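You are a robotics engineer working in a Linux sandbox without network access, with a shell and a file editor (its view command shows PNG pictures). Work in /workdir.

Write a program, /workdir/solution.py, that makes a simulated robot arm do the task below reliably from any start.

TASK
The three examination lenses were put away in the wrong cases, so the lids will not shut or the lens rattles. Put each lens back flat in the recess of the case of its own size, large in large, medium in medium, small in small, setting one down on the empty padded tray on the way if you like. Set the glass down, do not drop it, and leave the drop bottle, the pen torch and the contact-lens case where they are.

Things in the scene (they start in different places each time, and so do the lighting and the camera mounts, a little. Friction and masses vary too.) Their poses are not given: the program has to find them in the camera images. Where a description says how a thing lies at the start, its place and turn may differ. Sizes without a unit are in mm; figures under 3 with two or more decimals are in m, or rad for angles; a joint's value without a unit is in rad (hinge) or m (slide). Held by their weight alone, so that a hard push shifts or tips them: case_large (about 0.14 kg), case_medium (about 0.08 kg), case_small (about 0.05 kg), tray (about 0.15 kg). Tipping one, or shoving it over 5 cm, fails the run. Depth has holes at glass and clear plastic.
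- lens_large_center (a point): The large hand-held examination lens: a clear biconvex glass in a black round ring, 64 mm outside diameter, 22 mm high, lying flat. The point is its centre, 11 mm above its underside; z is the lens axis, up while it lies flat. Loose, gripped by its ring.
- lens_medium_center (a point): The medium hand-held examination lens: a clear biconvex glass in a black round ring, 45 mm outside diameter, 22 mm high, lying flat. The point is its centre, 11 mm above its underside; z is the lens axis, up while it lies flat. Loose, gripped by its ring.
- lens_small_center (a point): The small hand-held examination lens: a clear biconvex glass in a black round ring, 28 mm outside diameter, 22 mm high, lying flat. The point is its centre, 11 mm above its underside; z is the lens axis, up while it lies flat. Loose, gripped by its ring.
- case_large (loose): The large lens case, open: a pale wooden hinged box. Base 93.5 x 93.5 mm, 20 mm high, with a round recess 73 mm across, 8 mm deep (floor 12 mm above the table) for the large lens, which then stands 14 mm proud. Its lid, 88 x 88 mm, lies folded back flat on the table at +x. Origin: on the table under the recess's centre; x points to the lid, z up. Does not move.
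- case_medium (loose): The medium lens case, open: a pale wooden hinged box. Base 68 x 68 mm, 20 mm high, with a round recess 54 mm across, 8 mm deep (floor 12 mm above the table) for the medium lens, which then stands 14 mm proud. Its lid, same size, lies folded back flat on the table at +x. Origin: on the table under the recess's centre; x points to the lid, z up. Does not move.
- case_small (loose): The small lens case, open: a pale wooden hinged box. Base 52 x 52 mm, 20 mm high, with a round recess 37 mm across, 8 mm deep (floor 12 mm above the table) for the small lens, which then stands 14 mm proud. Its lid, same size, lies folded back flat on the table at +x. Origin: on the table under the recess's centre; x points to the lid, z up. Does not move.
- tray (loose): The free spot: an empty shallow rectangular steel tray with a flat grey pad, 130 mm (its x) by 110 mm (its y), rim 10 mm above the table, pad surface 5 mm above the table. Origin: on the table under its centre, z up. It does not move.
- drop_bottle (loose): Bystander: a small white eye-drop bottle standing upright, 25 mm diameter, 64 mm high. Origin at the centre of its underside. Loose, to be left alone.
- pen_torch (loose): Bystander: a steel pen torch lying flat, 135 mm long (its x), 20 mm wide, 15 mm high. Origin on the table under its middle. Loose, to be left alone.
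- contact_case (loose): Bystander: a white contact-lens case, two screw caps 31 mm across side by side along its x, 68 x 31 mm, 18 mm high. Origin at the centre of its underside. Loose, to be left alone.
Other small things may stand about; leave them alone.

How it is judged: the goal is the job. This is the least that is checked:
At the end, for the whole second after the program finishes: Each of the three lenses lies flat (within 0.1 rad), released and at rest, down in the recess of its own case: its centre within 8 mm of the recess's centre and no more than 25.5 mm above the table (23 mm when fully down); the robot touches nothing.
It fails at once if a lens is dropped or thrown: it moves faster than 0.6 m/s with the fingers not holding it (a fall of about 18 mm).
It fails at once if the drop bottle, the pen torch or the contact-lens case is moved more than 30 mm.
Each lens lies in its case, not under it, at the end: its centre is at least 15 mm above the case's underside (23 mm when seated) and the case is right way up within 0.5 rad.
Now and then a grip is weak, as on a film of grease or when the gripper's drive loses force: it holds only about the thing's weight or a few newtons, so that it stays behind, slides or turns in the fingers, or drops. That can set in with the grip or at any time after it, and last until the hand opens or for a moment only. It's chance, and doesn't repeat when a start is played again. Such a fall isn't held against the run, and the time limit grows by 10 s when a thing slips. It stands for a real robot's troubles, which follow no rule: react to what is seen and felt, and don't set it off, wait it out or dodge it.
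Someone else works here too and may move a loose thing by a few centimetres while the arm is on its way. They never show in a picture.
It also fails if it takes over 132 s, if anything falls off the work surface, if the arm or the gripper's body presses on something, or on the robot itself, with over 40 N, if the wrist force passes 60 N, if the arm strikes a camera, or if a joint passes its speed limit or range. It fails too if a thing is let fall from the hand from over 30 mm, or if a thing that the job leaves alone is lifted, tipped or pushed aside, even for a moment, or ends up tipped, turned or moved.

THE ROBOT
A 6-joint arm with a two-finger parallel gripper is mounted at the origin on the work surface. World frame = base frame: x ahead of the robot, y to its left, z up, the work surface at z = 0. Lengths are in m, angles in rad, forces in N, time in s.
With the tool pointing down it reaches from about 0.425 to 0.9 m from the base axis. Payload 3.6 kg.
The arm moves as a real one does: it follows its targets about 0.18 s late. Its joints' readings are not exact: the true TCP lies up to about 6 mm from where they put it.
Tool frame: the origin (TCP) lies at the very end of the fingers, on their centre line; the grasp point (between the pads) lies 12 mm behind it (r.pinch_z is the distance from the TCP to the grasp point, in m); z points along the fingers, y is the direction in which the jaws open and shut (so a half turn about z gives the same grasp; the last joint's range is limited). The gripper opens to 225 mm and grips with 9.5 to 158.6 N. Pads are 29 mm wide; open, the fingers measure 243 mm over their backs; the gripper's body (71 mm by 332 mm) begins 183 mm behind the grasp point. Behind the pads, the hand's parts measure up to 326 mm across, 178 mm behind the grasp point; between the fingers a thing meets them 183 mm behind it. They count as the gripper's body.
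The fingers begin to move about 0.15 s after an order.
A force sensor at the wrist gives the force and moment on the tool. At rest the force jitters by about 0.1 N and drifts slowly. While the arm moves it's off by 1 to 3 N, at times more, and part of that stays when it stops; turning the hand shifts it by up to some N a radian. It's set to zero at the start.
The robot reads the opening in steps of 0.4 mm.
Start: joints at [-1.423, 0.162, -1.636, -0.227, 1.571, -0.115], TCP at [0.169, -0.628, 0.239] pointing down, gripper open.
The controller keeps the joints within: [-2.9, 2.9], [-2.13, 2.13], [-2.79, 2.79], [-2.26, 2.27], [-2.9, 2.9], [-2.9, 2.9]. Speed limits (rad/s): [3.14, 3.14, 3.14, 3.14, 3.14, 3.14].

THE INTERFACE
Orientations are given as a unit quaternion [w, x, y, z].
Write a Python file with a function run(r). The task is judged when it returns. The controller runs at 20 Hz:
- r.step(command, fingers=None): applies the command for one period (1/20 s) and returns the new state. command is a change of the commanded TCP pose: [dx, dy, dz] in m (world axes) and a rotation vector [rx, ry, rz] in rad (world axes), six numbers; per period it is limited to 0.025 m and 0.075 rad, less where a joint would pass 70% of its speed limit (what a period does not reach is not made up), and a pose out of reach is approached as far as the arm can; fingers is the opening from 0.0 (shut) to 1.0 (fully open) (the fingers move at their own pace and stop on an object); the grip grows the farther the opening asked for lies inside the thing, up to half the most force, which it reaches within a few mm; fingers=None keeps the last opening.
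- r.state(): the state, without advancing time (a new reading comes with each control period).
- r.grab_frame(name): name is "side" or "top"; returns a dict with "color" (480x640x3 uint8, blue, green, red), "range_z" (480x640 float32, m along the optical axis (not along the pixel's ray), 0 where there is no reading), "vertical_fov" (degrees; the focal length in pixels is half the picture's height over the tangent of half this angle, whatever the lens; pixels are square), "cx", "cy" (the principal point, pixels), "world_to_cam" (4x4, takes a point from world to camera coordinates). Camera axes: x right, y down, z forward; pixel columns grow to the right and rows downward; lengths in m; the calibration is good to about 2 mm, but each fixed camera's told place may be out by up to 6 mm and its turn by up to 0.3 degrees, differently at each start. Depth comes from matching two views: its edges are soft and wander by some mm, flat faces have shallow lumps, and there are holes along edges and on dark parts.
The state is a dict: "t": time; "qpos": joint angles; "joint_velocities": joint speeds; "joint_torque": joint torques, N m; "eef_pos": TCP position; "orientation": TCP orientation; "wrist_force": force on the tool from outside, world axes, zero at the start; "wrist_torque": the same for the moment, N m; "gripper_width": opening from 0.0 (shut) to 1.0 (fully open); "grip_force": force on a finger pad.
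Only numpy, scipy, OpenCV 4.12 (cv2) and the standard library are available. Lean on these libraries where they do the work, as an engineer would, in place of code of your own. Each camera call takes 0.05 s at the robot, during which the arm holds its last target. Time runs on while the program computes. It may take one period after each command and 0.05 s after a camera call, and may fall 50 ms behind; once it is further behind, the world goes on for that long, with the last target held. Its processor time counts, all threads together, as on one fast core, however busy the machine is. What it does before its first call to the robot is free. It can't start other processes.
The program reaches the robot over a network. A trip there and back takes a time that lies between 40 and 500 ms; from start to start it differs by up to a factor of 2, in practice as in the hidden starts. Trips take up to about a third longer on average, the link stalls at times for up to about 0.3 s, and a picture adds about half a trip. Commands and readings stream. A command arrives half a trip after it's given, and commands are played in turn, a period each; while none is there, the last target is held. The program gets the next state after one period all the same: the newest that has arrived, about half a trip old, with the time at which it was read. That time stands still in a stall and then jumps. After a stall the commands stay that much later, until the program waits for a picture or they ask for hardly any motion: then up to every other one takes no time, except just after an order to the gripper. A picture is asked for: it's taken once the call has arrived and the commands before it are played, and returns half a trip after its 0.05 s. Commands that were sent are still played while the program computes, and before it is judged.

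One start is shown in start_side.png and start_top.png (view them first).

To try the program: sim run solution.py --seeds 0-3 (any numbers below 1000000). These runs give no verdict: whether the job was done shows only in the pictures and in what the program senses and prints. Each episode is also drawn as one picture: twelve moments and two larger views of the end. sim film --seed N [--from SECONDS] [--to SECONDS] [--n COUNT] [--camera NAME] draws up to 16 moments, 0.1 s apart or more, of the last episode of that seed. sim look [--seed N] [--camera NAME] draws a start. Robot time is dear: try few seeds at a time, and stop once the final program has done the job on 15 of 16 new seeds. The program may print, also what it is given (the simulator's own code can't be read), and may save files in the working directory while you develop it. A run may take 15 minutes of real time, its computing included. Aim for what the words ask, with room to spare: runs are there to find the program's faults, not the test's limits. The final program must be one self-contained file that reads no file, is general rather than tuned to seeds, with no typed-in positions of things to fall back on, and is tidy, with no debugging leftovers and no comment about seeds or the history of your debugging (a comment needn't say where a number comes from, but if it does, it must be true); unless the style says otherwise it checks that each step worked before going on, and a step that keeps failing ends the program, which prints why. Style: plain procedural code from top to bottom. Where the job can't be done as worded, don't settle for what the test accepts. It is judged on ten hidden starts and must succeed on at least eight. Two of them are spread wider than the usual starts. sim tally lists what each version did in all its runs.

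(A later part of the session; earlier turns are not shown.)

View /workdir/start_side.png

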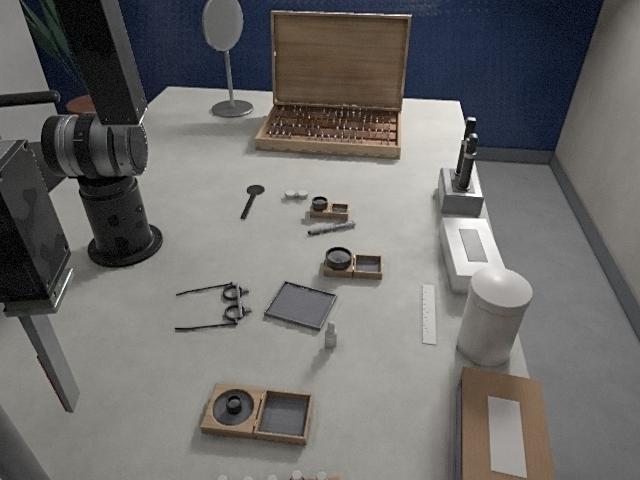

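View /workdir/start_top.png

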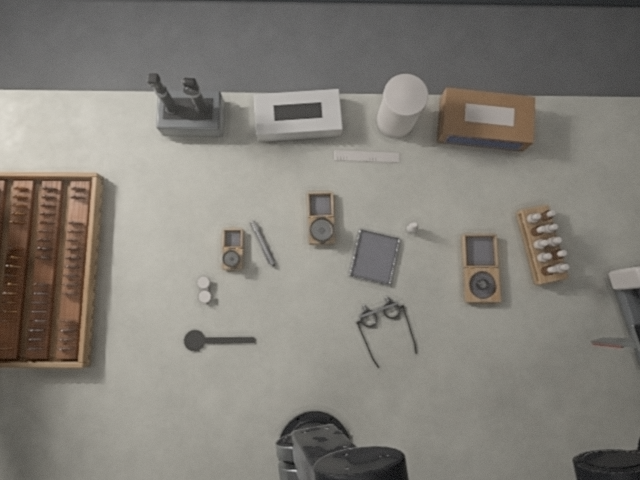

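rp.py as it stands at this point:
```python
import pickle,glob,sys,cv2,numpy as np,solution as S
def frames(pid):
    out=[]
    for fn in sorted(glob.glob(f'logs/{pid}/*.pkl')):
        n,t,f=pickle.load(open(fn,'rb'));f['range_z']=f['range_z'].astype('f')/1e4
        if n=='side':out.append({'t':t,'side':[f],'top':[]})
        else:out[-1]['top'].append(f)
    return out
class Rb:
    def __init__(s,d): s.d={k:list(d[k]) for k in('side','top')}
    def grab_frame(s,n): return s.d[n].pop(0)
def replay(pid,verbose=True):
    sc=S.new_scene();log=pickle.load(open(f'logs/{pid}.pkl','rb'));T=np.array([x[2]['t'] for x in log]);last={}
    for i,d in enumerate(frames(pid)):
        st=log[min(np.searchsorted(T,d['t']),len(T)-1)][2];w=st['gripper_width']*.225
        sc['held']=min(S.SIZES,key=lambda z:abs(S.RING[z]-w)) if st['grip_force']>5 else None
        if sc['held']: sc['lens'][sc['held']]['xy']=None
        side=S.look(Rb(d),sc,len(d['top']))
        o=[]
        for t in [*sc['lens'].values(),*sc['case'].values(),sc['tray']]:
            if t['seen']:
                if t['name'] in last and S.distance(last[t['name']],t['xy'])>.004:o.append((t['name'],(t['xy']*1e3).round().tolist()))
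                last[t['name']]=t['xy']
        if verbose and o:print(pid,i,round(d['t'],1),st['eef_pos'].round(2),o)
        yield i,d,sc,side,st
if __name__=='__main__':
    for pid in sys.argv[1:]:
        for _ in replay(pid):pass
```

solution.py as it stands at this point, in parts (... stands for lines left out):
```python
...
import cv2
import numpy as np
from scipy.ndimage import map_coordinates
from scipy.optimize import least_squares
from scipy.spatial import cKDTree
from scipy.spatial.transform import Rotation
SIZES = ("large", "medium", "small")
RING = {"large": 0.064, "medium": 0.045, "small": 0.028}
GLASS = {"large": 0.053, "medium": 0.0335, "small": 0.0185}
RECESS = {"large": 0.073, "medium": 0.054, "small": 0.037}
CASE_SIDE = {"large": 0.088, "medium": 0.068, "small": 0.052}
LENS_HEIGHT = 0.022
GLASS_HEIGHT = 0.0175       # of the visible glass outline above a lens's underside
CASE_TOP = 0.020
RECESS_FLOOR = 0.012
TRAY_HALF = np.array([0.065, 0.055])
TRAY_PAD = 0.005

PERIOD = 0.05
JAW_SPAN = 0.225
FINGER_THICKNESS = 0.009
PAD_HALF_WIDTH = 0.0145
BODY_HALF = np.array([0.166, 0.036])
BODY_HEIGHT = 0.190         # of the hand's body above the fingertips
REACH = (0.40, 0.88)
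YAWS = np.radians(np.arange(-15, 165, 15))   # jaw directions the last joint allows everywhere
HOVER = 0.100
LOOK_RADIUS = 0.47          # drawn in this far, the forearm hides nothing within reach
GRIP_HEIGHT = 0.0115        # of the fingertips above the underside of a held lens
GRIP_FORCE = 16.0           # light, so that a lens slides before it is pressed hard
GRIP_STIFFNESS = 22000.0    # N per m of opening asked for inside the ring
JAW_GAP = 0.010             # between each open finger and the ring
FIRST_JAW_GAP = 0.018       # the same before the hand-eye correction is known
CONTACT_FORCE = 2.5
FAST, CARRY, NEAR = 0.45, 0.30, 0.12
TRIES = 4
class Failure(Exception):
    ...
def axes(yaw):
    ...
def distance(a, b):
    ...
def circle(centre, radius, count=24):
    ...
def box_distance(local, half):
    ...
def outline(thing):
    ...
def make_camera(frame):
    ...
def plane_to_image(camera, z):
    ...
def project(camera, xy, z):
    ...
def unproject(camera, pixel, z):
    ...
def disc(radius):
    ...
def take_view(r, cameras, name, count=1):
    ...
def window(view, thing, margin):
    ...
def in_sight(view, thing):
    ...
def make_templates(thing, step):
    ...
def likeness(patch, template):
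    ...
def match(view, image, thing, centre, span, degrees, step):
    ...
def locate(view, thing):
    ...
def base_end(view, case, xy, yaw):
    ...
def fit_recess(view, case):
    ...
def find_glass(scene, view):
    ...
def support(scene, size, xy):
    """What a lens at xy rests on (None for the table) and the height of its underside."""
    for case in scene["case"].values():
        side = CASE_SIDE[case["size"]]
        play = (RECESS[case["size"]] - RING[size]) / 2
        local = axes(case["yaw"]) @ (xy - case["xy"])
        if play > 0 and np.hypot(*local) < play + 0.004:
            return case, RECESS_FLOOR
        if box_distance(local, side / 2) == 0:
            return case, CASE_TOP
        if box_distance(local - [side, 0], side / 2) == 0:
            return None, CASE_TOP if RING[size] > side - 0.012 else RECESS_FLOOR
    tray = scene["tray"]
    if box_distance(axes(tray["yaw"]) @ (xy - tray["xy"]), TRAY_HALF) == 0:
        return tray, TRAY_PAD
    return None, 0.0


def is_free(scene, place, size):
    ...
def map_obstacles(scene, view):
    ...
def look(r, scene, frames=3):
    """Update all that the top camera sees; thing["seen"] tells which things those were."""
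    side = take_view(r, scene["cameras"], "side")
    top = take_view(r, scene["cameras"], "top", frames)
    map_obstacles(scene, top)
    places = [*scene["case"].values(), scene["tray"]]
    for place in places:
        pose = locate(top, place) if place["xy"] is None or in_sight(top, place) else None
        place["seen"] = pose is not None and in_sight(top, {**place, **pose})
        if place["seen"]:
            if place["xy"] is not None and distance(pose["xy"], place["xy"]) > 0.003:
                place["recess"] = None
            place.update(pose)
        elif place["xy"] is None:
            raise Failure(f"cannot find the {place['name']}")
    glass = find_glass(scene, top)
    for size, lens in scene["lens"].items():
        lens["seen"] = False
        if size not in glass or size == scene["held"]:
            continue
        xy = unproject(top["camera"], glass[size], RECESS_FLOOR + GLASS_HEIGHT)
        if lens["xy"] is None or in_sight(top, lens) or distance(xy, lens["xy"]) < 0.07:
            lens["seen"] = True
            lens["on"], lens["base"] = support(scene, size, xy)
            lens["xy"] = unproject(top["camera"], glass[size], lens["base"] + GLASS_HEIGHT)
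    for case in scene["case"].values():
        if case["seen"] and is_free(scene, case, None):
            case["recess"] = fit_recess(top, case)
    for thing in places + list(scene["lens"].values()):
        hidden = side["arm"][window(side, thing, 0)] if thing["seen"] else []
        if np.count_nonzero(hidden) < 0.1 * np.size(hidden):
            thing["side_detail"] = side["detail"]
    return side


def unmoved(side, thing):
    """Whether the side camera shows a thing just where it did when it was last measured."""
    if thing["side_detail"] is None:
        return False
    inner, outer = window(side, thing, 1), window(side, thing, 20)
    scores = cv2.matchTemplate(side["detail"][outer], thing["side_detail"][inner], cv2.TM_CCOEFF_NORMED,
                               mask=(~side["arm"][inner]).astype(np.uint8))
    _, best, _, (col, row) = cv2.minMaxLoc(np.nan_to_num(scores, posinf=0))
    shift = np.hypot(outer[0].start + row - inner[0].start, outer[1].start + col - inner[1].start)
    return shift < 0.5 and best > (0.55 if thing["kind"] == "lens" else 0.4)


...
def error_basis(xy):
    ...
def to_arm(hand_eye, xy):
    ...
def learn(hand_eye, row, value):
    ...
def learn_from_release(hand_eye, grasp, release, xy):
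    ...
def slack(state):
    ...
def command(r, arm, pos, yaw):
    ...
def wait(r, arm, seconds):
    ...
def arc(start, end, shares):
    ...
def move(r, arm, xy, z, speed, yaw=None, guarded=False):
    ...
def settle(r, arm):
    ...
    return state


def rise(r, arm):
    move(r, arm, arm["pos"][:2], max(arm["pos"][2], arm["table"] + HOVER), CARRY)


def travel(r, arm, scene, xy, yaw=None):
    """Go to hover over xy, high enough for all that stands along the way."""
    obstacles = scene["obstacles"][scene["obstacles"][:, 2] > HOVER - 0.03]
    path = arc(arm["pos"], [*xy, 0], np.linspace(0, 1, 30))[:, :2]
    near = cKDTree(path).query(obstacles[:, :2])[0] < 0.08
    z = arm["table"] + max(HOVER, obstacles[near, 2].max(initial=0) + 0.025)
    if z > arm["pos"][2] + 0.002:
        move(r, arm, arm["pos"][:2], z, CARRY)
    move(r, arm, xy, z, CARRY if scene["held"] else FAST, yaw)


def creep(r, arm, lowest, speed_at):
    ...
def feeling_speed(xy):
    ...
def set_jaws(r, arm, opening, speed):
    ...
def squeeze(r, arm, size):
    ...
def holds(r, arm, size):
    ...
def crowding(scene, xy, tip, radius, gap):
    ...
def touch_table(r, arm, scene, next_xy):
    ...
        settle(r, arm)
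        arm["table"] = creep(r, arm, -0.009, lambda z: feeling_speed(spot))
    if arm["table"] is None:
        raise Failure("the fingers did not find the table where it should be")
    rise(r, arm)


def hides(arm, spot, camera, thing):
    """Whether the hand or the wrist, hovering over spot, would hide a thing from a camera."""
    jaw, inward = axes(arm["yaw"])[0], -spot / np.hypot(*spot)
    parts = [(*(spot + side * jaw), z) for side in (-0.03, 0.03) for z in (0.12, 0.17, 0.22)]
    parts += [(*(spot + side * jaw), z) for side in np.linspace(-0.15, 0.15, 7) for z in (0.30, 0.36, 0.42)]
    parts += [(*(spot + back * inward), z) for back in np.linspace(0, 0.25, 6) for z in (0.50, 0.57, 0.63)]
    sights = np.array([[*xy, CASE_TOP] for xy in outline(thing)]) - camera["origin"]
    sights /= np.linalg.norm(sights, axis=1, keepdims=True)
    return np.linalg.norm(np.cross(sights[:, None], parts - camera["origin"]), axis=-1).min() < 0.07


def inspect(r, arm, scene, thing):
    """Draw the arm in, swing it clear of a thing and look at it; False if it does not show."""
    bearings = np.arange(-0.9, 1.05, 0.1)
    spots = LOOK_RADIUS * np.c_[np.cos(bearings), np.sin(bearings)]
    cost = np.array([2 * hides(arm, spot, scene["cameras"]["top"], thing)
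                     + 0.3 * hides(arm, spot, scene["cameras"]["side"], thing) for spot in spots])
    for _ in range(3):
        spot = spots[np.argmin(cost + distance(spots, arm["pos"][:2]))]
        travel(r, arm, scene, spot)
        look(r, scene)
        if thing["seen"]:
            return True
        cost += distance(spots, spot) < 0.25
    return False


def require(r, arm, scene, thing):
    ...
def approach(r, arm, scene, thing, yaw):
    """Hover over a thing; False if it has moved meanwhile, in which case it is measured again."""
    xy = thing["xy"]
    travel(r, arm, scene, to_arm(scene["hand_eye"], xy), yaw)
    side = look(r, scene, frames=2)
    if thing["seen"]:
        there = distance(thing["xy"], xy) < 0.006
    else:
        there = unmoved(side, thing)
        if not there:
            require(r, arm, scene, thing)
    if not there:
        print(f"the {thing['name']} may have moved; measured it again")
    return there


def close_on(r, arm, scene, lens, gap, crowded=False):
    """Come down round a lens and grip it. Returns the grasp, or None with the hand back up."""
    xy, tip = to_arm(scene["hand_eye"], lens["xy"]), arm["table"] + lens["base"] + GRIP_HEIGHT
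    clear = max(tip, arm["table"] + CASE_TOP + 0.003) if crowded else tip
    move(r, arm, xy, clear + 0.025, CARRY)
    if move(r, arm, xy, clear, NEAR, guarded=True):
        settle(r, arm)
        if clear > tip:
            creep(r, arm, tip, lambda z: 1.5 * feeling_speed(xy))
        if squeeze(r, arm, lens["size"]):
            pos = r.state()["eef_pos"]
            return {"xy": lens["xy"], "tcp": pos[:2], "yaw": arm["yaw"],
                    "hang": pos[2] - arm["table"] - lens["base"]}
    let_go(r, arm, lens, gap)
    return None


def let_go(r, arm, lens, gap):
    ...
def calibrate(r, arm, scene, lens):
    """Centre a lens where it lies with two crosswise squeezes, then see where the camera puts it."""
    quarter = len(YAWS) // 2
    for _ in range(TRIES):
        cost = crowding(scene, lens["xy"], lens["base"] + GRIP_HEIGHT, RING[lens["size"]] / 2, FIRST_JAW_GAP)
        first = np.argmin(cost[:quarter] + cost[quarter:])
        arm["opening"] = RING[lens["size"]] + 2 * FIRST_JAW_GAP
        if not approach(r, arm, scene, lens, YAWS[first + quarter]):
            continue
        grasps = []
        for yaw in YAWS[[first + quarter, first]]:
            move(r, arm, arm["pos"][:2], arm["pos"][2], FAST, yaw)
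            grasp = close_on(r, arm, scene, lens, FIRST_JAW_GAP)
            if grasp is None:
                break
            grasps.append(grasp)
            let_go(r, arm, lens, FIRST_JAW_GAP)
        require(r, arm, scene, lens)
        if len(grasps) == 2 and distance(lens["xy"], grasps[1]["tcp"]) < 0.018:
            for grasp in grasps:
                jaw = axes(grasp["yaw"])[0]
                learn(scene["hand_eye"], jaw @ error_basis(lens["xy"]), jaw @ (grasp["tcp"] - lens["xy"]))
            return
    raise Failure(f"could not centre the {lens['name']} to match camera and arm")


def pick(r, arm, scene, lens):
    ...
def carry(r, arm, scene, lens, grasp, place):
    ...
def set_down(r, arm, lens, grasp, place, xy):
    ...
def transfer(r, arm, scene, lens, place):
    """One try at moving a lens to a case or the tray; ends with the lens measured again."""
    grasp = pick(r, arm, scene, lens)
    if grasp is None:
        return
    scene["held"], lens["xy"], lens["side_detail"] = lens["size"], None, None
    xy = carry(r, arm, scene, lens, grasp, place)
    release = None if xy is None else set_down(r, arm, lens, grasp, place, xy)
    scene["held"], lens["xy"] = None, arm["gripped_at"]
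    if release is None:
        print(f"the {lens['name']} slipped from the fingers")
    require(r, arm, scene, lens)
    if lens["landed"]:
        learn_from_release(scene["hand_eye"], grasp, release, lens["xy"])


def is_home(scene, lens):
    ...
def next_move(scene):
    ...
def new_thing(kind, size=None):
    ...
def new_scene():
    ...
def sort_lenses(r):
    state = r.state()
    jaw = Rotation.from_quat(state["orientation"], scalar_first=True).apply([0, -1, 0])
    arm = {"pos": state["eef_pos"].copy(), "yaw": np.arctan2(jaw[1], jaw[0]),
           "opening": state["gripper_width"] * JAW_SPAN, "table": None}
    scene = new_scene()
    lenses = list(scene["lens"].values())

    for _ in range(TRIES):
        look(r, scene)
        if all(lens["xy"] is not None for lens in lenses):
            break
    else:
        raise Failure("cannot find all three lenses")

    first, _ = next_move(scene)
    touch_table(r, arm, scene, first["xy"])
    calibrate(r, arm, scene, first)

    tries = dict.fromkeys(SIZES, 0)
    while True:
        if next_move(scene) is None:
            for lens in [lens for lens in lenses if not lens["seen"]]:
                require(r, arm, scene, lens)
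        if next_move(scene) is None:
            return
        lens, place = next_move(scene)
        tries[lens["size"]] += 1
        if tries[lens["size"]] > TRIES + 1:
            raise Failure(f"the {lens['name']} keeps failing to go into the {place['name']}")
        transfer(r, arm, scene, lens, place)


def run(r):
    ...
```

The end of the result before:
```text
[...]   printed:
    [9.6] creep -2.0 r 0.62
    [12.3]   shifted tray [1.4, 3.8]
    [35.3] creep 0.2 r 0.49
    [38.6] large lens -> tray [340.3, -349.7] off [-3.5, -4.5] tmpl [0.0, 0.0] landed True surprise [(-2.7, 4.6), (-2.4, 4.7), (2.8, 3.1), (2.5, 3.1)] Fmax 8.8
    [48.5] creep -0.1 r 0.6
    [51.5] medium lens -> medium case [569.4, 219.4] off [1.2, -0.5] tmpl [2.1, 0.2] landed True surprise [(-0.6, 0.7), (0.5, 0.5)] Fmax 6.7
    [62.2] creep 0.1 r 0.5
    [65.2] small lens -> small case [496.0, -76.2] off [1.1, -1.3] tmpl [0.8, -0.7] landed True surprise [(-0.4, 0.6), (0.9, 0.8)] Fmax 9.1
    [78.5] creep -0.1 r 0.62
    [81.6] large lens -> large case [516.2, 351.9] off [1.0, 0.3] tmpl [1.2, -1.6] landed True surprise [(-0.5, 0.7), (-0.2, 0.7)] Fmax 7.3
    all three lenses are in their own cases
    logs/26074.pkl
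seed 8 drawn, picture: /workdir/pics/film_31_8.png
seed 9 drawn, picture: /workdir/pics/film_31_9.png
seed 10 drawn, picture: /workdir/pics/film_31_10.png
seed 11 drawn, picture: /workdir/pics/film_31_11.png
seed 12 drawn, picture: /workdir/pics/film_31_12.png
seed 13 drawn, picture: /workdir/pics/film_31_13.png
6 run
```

```bash
cd /workdir; python3 - <<'E'
import pickle,glob,numpy as np
from scipy.ndimage import label
for fn in sorted(glob.glob('logs/*.pkl')):
    L=pickle.load(open(fn,'rb'));g=np.array([x[2]['grip_force'] for x in L]);l,n=label(g>2)
    print(fn,[(int((l==i).sum()),round(float(g[l==i][4:-3].min()),1),round(float(g[l==i].max()),1)) for i in range(1,n+1) if (l==i).sum()>8])
E
cat > inj.py <<'E'

_carry=carry; _app=approach; _n={'c':0,'a':0}
def carry(r,arm,sc,lens,grasp,place):
    _n['c']+=1
    if _n['c'] in DROPS:
        kind=DROPS[_n['c']]; c=place if place['kind']=='case' else sc['case'][lens['size']]; side=CASE_SIDE[c['size']]; ax=axes(c['yaw']); R=RING[lens['size']]/2
        xy,z={'table':(c['xy']-ax[0]*0+ax[1]*(side/2+R+.004),.002),'lean':(c['xy']+ax[1]*(side/2+R*.55),.021),'lid':(c['xy']+ax[0]*side,.021 if 2*R>side-.016 else .014),'rim':(c['xy']+ax[1]*.008,.021)}[kind]
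        travel(r,arm,sc,to_arm(sc['hand_eye'],xy),0.); move(r,arm,arm['pos'][:2],arm['table']+grasp['hang']+z,.06); settle(r,arm)
        o=arm['opening']; set_jaws(r,arm,o+.05,.3); rise(r,arm); arm['opening']=o; _p('INJECT drop',kind,lens['name'],_mm(xy))
    return _carry(r,arm,sc,lens,grasp,place)
def approach(r,arm,sc,t,yaw):
    _n['a']+=1
    if _n['a'] in MOVES:
        d=np.array(MOVES[_n['a']]);cam=sc['cameras']['side'];s=project(cam,t['xy']+d,.02)-project(cam,t['xy'],.02)
        t['xy']=t['xy']+d
        if t['recess'] is not None:t['recess']=t['recess']+d
        t['side_detail']=cv2.warpAffine(t['side_detail'],np.float32([[1,0,s[0]],[0,1,s[1]]]),(640,480)); _p('INJECT stale belief',t['name'],d)
    return _app(r,arm,sc,t,yaw)
E
t(){ (cat solution.py dbg_tail.py inj.py; echo "DROPS=$2;MOVES=$3") > inj_$1.py; sim run inj_$1.py --seeds $1 | sed 's/np.float64//g'; }
t 10 "{3:'lean'}" "{2:(0,.025)}"; t 12 "{2:'lid'}" "{3:(.03,0),8:(0,-.025)}"; t 11 "{3:'lean'}" "{}"
```

```text
logs/10476.pkl [(9, 12.0, 12.0), (9, 12.0, 12.0), (151, 12.0, 12.1), (128, 10.5, 10.6), (124, 13.4, 13.5), (136, 12.0, 12.1)]
logs/10477.pkl [(9, 12.1, 12.2), (9, 12.2, 12.2), (169, 12.1, 12.2), (138, 10.7, 10.8), (140, 13.5, 13.7), (141, 12.3, 12.4)]
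logs/10480.pkl [(10, 13.6, 13.6), (116, 13.5, 13.7), (165, 12.1, 12.2), (185, 10.4, 10.5), (155, 13.6, 13.7)]
logs/10482.pkl [(9, 13.4, 13.4), (9, 13.4, 13.4), (163, 13.4, 13.5), (129, 12.2, 12.3), (141, 10.6, 10.7), (123, 13.4, 13.6)]
logs/25171.pkl [(9, 12.2, 12.2), (9, 12.2, 12.2), (141, 12.2, 12.3), (124, 10.5, 10.6), (149, 13.4, 13.6), (173, 12.3, 12.4)]
logs/26074.pkl [(9, 13.5, 13.5), (10, 13.5, 13.5), (150, 13.4, 13.5), (135, 12.2, 12.3), (148, 10.5, 10.6), (184, 13.6, 13.6)]
seed 10: ran (99.9 s, 2.56 s of it while the program computed)
  peaks (forces smoothed over 0.04 s; joint_speed as a share of its limit): {'wrist_N': 17.69, 'joint_speed': 0.42}
  printed:
    [9.8] creep -2.0 r 0.6
    [24.1]   shifted medium lens [4.8, -7.6]
    [24.1] INJECT stale belief medium lens [0.    0.025]
    the medium lens may have moved; measured it again
    [25.7] medium lens -> tray [601.0, -338.0] off [6.6, 633.6] tmpl [0.0, 0.0] landed False surprise [(5.7, 4.7), (-6.9, 4.7)] Fmax 3.8
    [36.3] creep 0.0 r 0.68
    [39.3] medium lens -> tray [601.0, -338.0] off [-3.3, -2.7] tmpl [0.0, 0.0] landed True surprise [(3.7, 2.8), (2.3, 2.7)] Fmax 6.2
    [49.8] creep -0.2 r 0.67
    [53.1] small lens -> small case [605.1, 301.5] off [1.1, -1.0] tmpl [2.1, -0.3] landed True surprise [(-0.5, 0.7), (1.0, 0.6)] Fmax 8.0
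    [62.7] INJECT drop lean large lens [523.7, 192.7]
    the large lens slipped from the fingers
    [65.6] large lens -> large case [513.0, 132.1] off [16.3, 75.2] tmpl [1.4, -2.0] landed False surprise [] Fmax 4.6
    [72.7] creep None r 0.57
    [80.1] creep -1.2 r 0.53
    [82.7]   shifted large lens [-17.0, -78.6]
    [82.7] large lens -> large case [513.0, 132.1] off [-0.6, -3.4] tmpl [1.6, -2.0] landed True surprise [(0.8, 0.7), (3.0, 0.2)] Fmax 4.2
    [94.1] creep 0.1 r 0.62
    [96.9] medium lens -> medium case [627.3, -25.6] off [1.4, -0.4] tmpl [2.0, -1.1] landed True surprise [(-0.8, 0.5), (0.0, 0.6)] Fmax 6.4
    all three lenses are in their own cases
    logs/2003.pkl
seed 10 drawn, picture: /workdir/pics/film_32_10.png
1 run
seed 12: ran (122.84 s, 3.92 s of it while the program computed)
  peaks (forces smoothed over 0.04 s; joint_speed as a share of its limit): {'wrist_N': 18.51, 'joint_speed': 0.44}
  printed:
    [8.3] creep -2.1 r 0.64
    [26.0] INJECT stale belief tray [0.03 0.  ]
    [29.0]   unmoved False tray False
    the tray may have moved; measured it again
    [34.8] creep 0.1 r 0.44
    [37.7] medium lens -> tray [392.3, 192.1] off [3.5, 1.7] tmpl [0.0, 0.0] landed True surprise [(2.9, 4.7), (2.0, 4.9), (-3.0, 2.6), (-1.5, 2.6)] Fmax 7.3
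    [47.3] INJECT drop lid small lens [502.0, -293.0]
    the small lens slipped from the fingers
    [50.6] small lens -> small case [450.0, -293.0] off [54.6, -1.3] tmpl [1.5, -0.1] landed False surprise [] Fmax 5.9
    [56.4] INJECT stale belief large case [ 0.    -0.025]
    [59.3]   unmoved False large case False
    the large case may have moved; measured it again
    [66.4] creep 0.2 r 0.58
    [69.4] large lens -> large case [557.3, -148.5] off [-0.2, 0.7] tmpl [1.2, -1.3] landed True surprise [(0.8, 0.7), (-0.9, 0.8)] Fmax 7.5
    [82.3] creep -0.1 r 0.65
    [85.2] medium lens -> medium case [581.9, 291.4] off [0.0, -0.7] tmpl [1.6, -1.5] landed True surprise [(0.9, 1.0), (-0.5, 1.3)] Fmax 7.6
    no hold on the small lens
    [94.1] small lens -> small case [450.0, -293.0] off [51.0, -1.5] tmpl [1.2, 0.2] landed False surprise [] Fmax 7.7
    no hold on the small lens
    [102.2] small lens -> small case [450.0, -293.0] off [47.1, -1.6] tmpl [1.1, 0.2] landed False surprise [] Fmax 7.5
    no hold on the small lens
    [109.9]   shifted small lens [-16.0, 2.0]
    [109.9]   shifted small case [-12.0, 2.0]
    [109.9] small lens -> small case [438.0, -291.0] off [45.1, -2.6] tmpl [3.1, -0.9] landed False surprise [] Fmax 8.0
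    no hold on the small lens
    [117.9]   shifted small case [-18.0, 3.9]
    [121.4]   inspect took 3 small lens [480.0, -292.7]
    stopped: cannot find the small lens
    logs/5565.pkl
seed 12 drawn, picture: /workdir/pics/film_33_12.png
1 run
seed 11: ran (71.05 s, 2.22 s of it while the program computed)
  peaks (forces smoothed over 0.04 s; joint_speed as a share of its limit): {'wrist_N': 13.39, 'joint_speed': 0.42}
  printed:
    [9.9] creep -2.0 r 0.64
    [25.6]   shifted tray [0.2, 4.0]
    [35.8] creep 0.1 r 0.68
    [39.0] large lens -> tray [562.0, -385.1] off [-1.8, -1.4] tmpl [0.0, 0.0] landed True surprise [(0.0, 4.7), (-0.0, 4.7), (2.2, 3.1), (2.5, 3.0)] Fmax 8.2
    [49.0] creep -0.1 r 0.67
    [52.0] medium lens -> medium case [585.2, 321.4] off [1.0, 0.1] tmpl [2.0, -0.1] landed True surprise [(-0.3, 0.7), (-0.2, 0.5)] Fmax 8.0
    [62.9] INJECT drop lean small lens [548.0, 150.7]
    the small lens slipped from the fingers
    [69.7]   inspect took 3 small lens [548.4, 151.1]
    stopped: cannot find the small lens
    logs/10495.pkl
seed 11 drawn, picture: /workdir/pics/film_34_11.png
1 run
```

```bash
cd /workdir; python3 - <<'E' 2>/dev/null
from rp import *
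ims=[]
for pid,t,xy in[(2003,65,(.52,.18)),(2003,96,(.513,.132)),(5565,50,(.49,-.29)),(5565,93.5,(.49,-.29)),(5565,120,(.47,-.29)),(10495,65,(.548,.14))]:
    fr=frames(pid);c={};S.take_view(Rb(fr[0]),c,'top',3);S.take_view(Rb(fr[0]),c,'side');d=min(fr,key=lambda d:abs(d['t']-t));col=[]
    for n in('top','side'):
        v=S.take_view(Rb(d),c,n,len(d[n]));u=tuple(S.project(c[n],xy,.02).round())
        for im in(d[n][-1]['color'],np.dstack([~v['holes']*255]*3).astype('u1')): col.append(cv2.resize(cv2.getRectSubPix(im,(80,64),u),None,fx=4,fy=4,interpolation=cv2.INTER_CUBIC))
    ims.append(np.vstack(col))
cv2.imwrite('pics/e.png',np.hstack(ims))
E
```

View /workdir/pics/e.png

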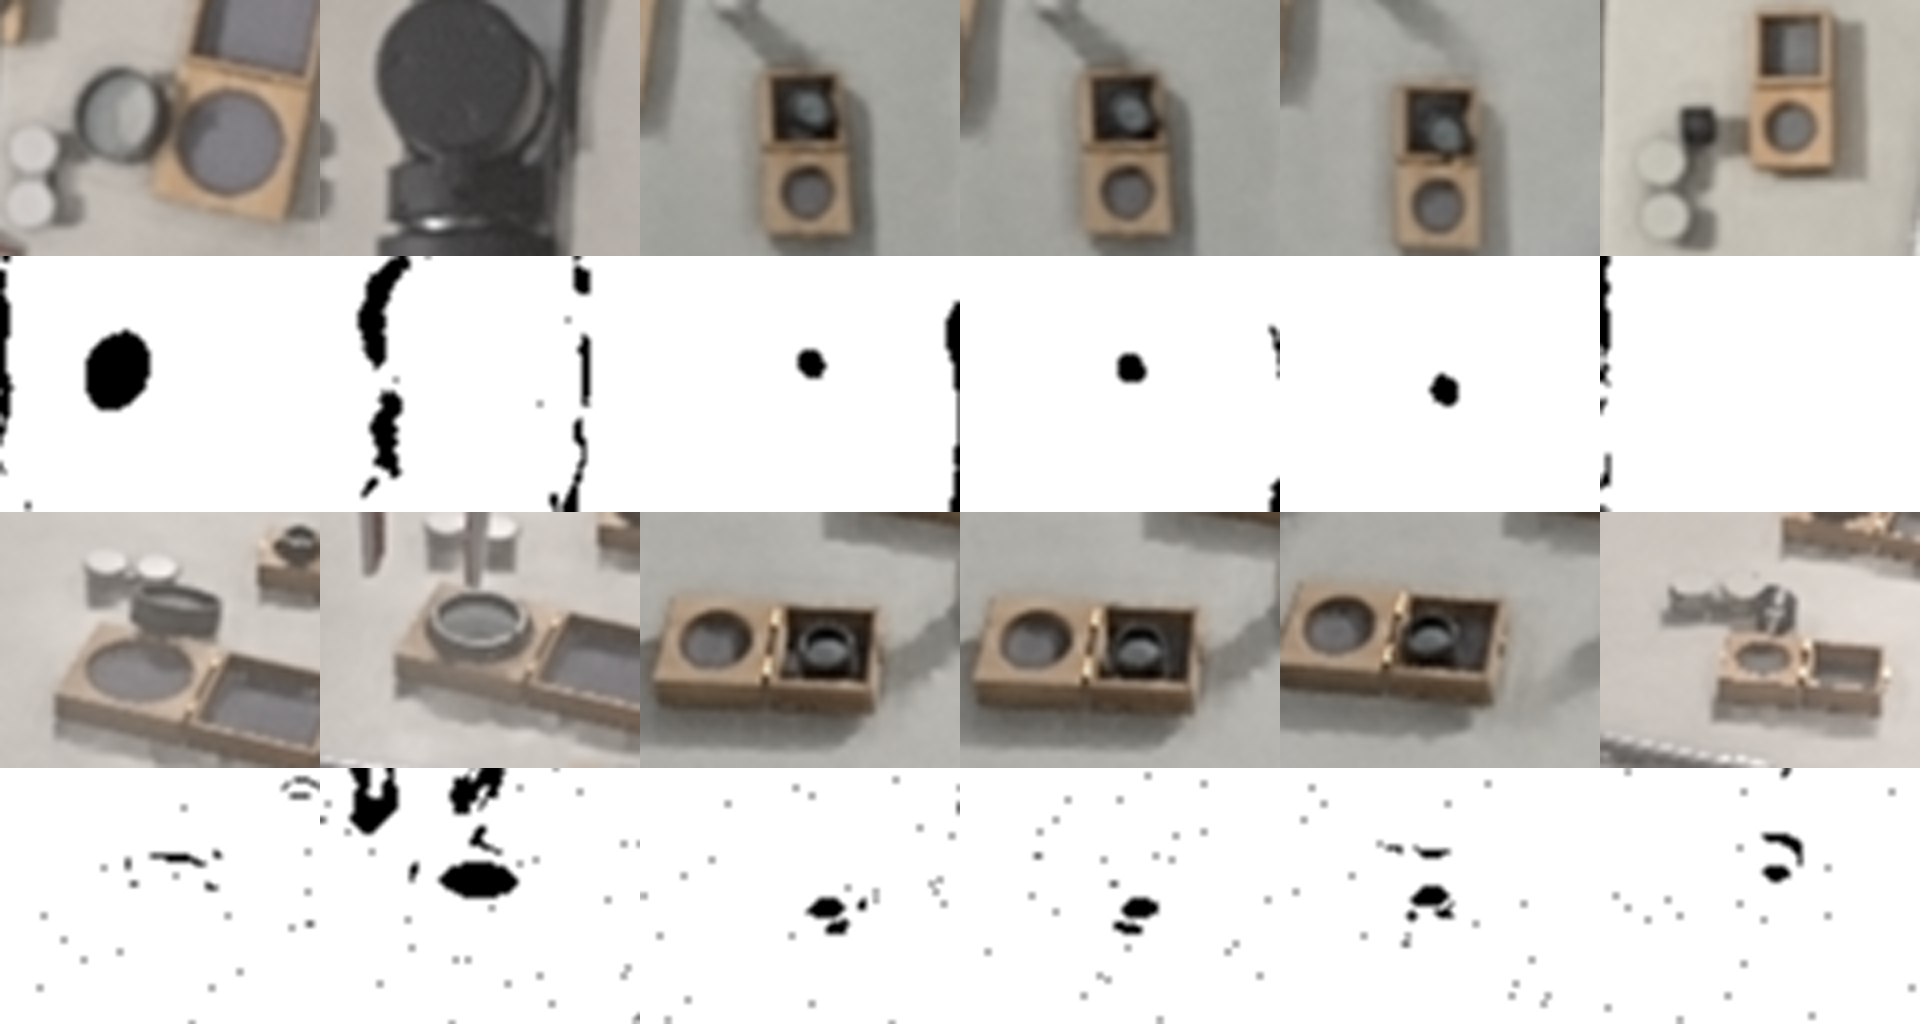

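```bash
cd /workdir; python3 - <<'E'
s=open('solution.py').read()
def rep(a,b):
    global s
    assert s.count(a)==1,a
    s=s.replace(a,b)
rep('''RECESS_FLOOR = 0.012
''','''RECESS_FLOOR = 0.012
LID_FLOOR = 0.004
''')
rep("side - 0.012 else RECESS_FLOOR","side - 0.010 else LID_FLOOR")
rep('''        if clear > tip:
            creep(r, arm, tip, lambda z: 1.5 * feeling_speed(xy))
''','''        felt = creep(r, arm, tip, lambda z: 1.5 * feeling_speed(xy)) if clear > tip else None
        if felt is not None:
            for z in (felt + 0.003, felt):    # take the load off, then stop just short of what was felt
                move(r, arm, xy, z, NEAR)
                settle(r, arm)
''')
rep('''def hides(arm, spot, camera, thing):
    """Whether the hand or the wrist, hovering over spot, would hide a thing from a camera."""
    jaw, inward = axes(arm["yaw"])[0], -spot / np.hypot(*spot)
''','''def hides(spot, camera, thing):
    """Whether the hand, hovering over spot with its jaws along x, would hide a thing from a camera."""
    jaw, inward = axes(0)[0], -spot / np.hypot(*spot)
''')
s=s.replace("hides(arm, spot","hides(spot")
rep('''        travel(r, arm, scene, spot)
''','''        travel(r, arm, scene, spot, 0.0)
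''')
rep("def travel(r, arm, scene, xy, yaw=None):","def travel(r, arm, scene, xy, yaw):")
rep('''    travel(r, arm, scene, to_arm(scene["hand_eye"], xy), yaw)
    side =''','''    blocks_view = abs(np.sin(yaw)) > 0.6
    travel(r, arm, scene, to_arm(scene["hand_eye"], xy), 0.0 if blocks_view else yaw)
    side =''')
rep('''        print(f"the {thing['name']} may have moved; measured it again")
''','''        print(f"the {thing['name']} may have moved; measured it again")
    elif blocks_view:
        move(r, arm, arm["pos"][:2], arm["pos"][2], CARRY, yaw)
''')
rep("lens, YAWS[first + quarter]):","lens, YAWS[first]):")
rep("YAWS[[first + quarter, first]]","YAWS[[first, first + quarter]]")
rep('''    scene["held"], lens["xy"] = None, arm["gripped_at"]
''','''    scene["held"], lens["xy"] = None, arm["gripped_at"] if release is None else release["tcp"]
''')
rep('''"table": None}
    scene''','''"table": None, "gripped_at": None}
    scene''')
open('solution.py','w').write(s)
E
python3 - <<'E' 2>/dev/null
from rp import *
import os
ims=[]
for pid in [10476,10477,10480,10482,25171,26074]:
    fr=frames(pid);a=fr[0]['top'][0]['color'];b=fr[-1]['top'][0]['color'];ims.append(np.dstack([a[...,1],b[...,1],b[...,1]])[130:380])
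cv2.imwrite('pics/e.png',np.vstack([np.hstack(ims[:3]),np.hstack(ims[3:])]))
E
t(){ (cat solution.py dbg_tail.py inj.py; echo "DROPS=$2;MOVES=$3") > inj_$1.py; sim run inj_$1.py --seeds $1 | sed 's/np.float64//g'; }
t 12 "{2:'lid'}" "{}";  t 13 "{3:'rim'}" "{4:(.02,.015)}"
```

View /workdir/pics/e.png

```text
seed 12: ran (106.59 s, 3.31 s of it while the program computed)
  peaks (forces smoothed over 0.04 s; joint_speed as a share of its limit): {'wrist_N': 18.47, 'joint_speed': 0.44}
  printed:
    [8.7] creep -2.1 r 0.64
    [32.8] creep 0.1 r 0.44
    [35.5] medium lens -> tray [392.8, 193.0] off [4.1, 1.7] tmpl [0.0, 0.0] landed True surprise [(1.6, 4.9), (3.1, 4.7), (-3.2, 2.6), (-1.4, 2.6)] Fmax 13.2
    [45.2] INJECT drop lid small lens [502.6, -292.7]
    the small lens slipped from the fingers
    [48.7] small lens -> small case [450.6, -293.6] off [56.0, -3.7] tmpl [1.9, -0.4] landed False surprise [] Fmax 6.6
    [61.3] creep 0.2 r 0.58
    [64.2] large lens -> large case [558.1, -148.0] off [-0.1, 0.4] tmpl [1.4, -0.7] landed True surprise [(0.7, 0.7), (-1.2, 0.8)] Fmax 8.9
    [78.5] creep -0.2 r 0.65
    [81.6] medium lens -> medium case [581.8, 291.4] off [1.3, 0.5] tmpl [1.0, -1.3] landed True surprise [(-0.7, 1.0), (-0.5, 1.7)] Fmax 8.5
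    [89.1] creep 2.5 r 0.59
    [95.8]   unmoved False small case False
    the small case may have moved; measured it again
    [102.5] creep 0.0 r 0.53
    [105.2]   shifted small lens [-56.2, 4.5]
    [105.2] small lens -> small case [448.7, -293.6] off [1.1, -0.9] tmpl [1.3, -2.1] landed True surprise [(-0.6, 0.6), (0.4, 0.7)] Fmax 13.0
    all three lenses are in their own cases
    logs/15730.pkl
seed 12 drawn, picture: /workdir/pics/film_35_12.png
1 run
seed 13: ran (98.13 s, 3.27 s of it while the program computed)
  peaks (forces smoothed over 0.04 s; joint_speed as a share of its limit): {'wrist_N': 22.76, 'joint_speed': 0.48}
  printed:
    [9.7] creep -2.0 r 0.62
    [35.3] creep 0.2 r 0.49
    [38.6] large lens -> tray [340.1, -349.6] off [-3.8, -4.2] tmpl [0.0, 0.0] landed True surprise [(-2.7, 4.7), (-2.6, 4.6), (3.1, 3.1), (2.4, 3.1)] Fmax 6.8
    [38.6] INJECT stale belief medium lens [0.02  0.015]
    [39.8]   unmoved False medium lens False
    the medium lens may have moved; measured it again
    [41.4] medium lens -> medium case [568.9, 217.4] off [-71.4, -293.7] tmpl [1.5, -1.9] landed False surprise [] Fmax 5.2
    [51.6] creep -0.1 r 0.6
    [54.5] medium lens -> medium case [569.4, 219.4] off [1.3, -0.6] tmpl [2.1, 0.0] landed True surprise [(-0.6, 0.7), (0.5, 0.5)] Fmax 7.8
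    [64.4] INJECT drop rim small lens [494.6, -68.3]
    the small lens slipped from the fingers
    [67.5] small lens -> small case [496.0, -76.2] off [0.9, 0.9] tmpl [1.0, -0.8] landed False surprise [] Fmax 3.9
    [80.9] creep -0.1 r 0.62
    [83.9] large lens -> large case [516.2, 351.9] off [1.0, 0.5] tmpl [1.3, -1.6] landed True surprise [(-0.4, 0.7), (-0.5, 0.8)] Fmax 6.6
    [93.7] creep -0.0 r 0.5
    [96.7] small lens -> small case [496.0, -76.2] off [1.3, -1.4] tmpl [1.0, -0.8] landed True surprise [(-1.1, 0.6), (0.9, 0.0)] Fmax 11.8
    all three lenses are in their own cases
    logs/19294.pkl
seed 13 drawn, picture: /workdir/pics/film_36_13.png
1 run
```

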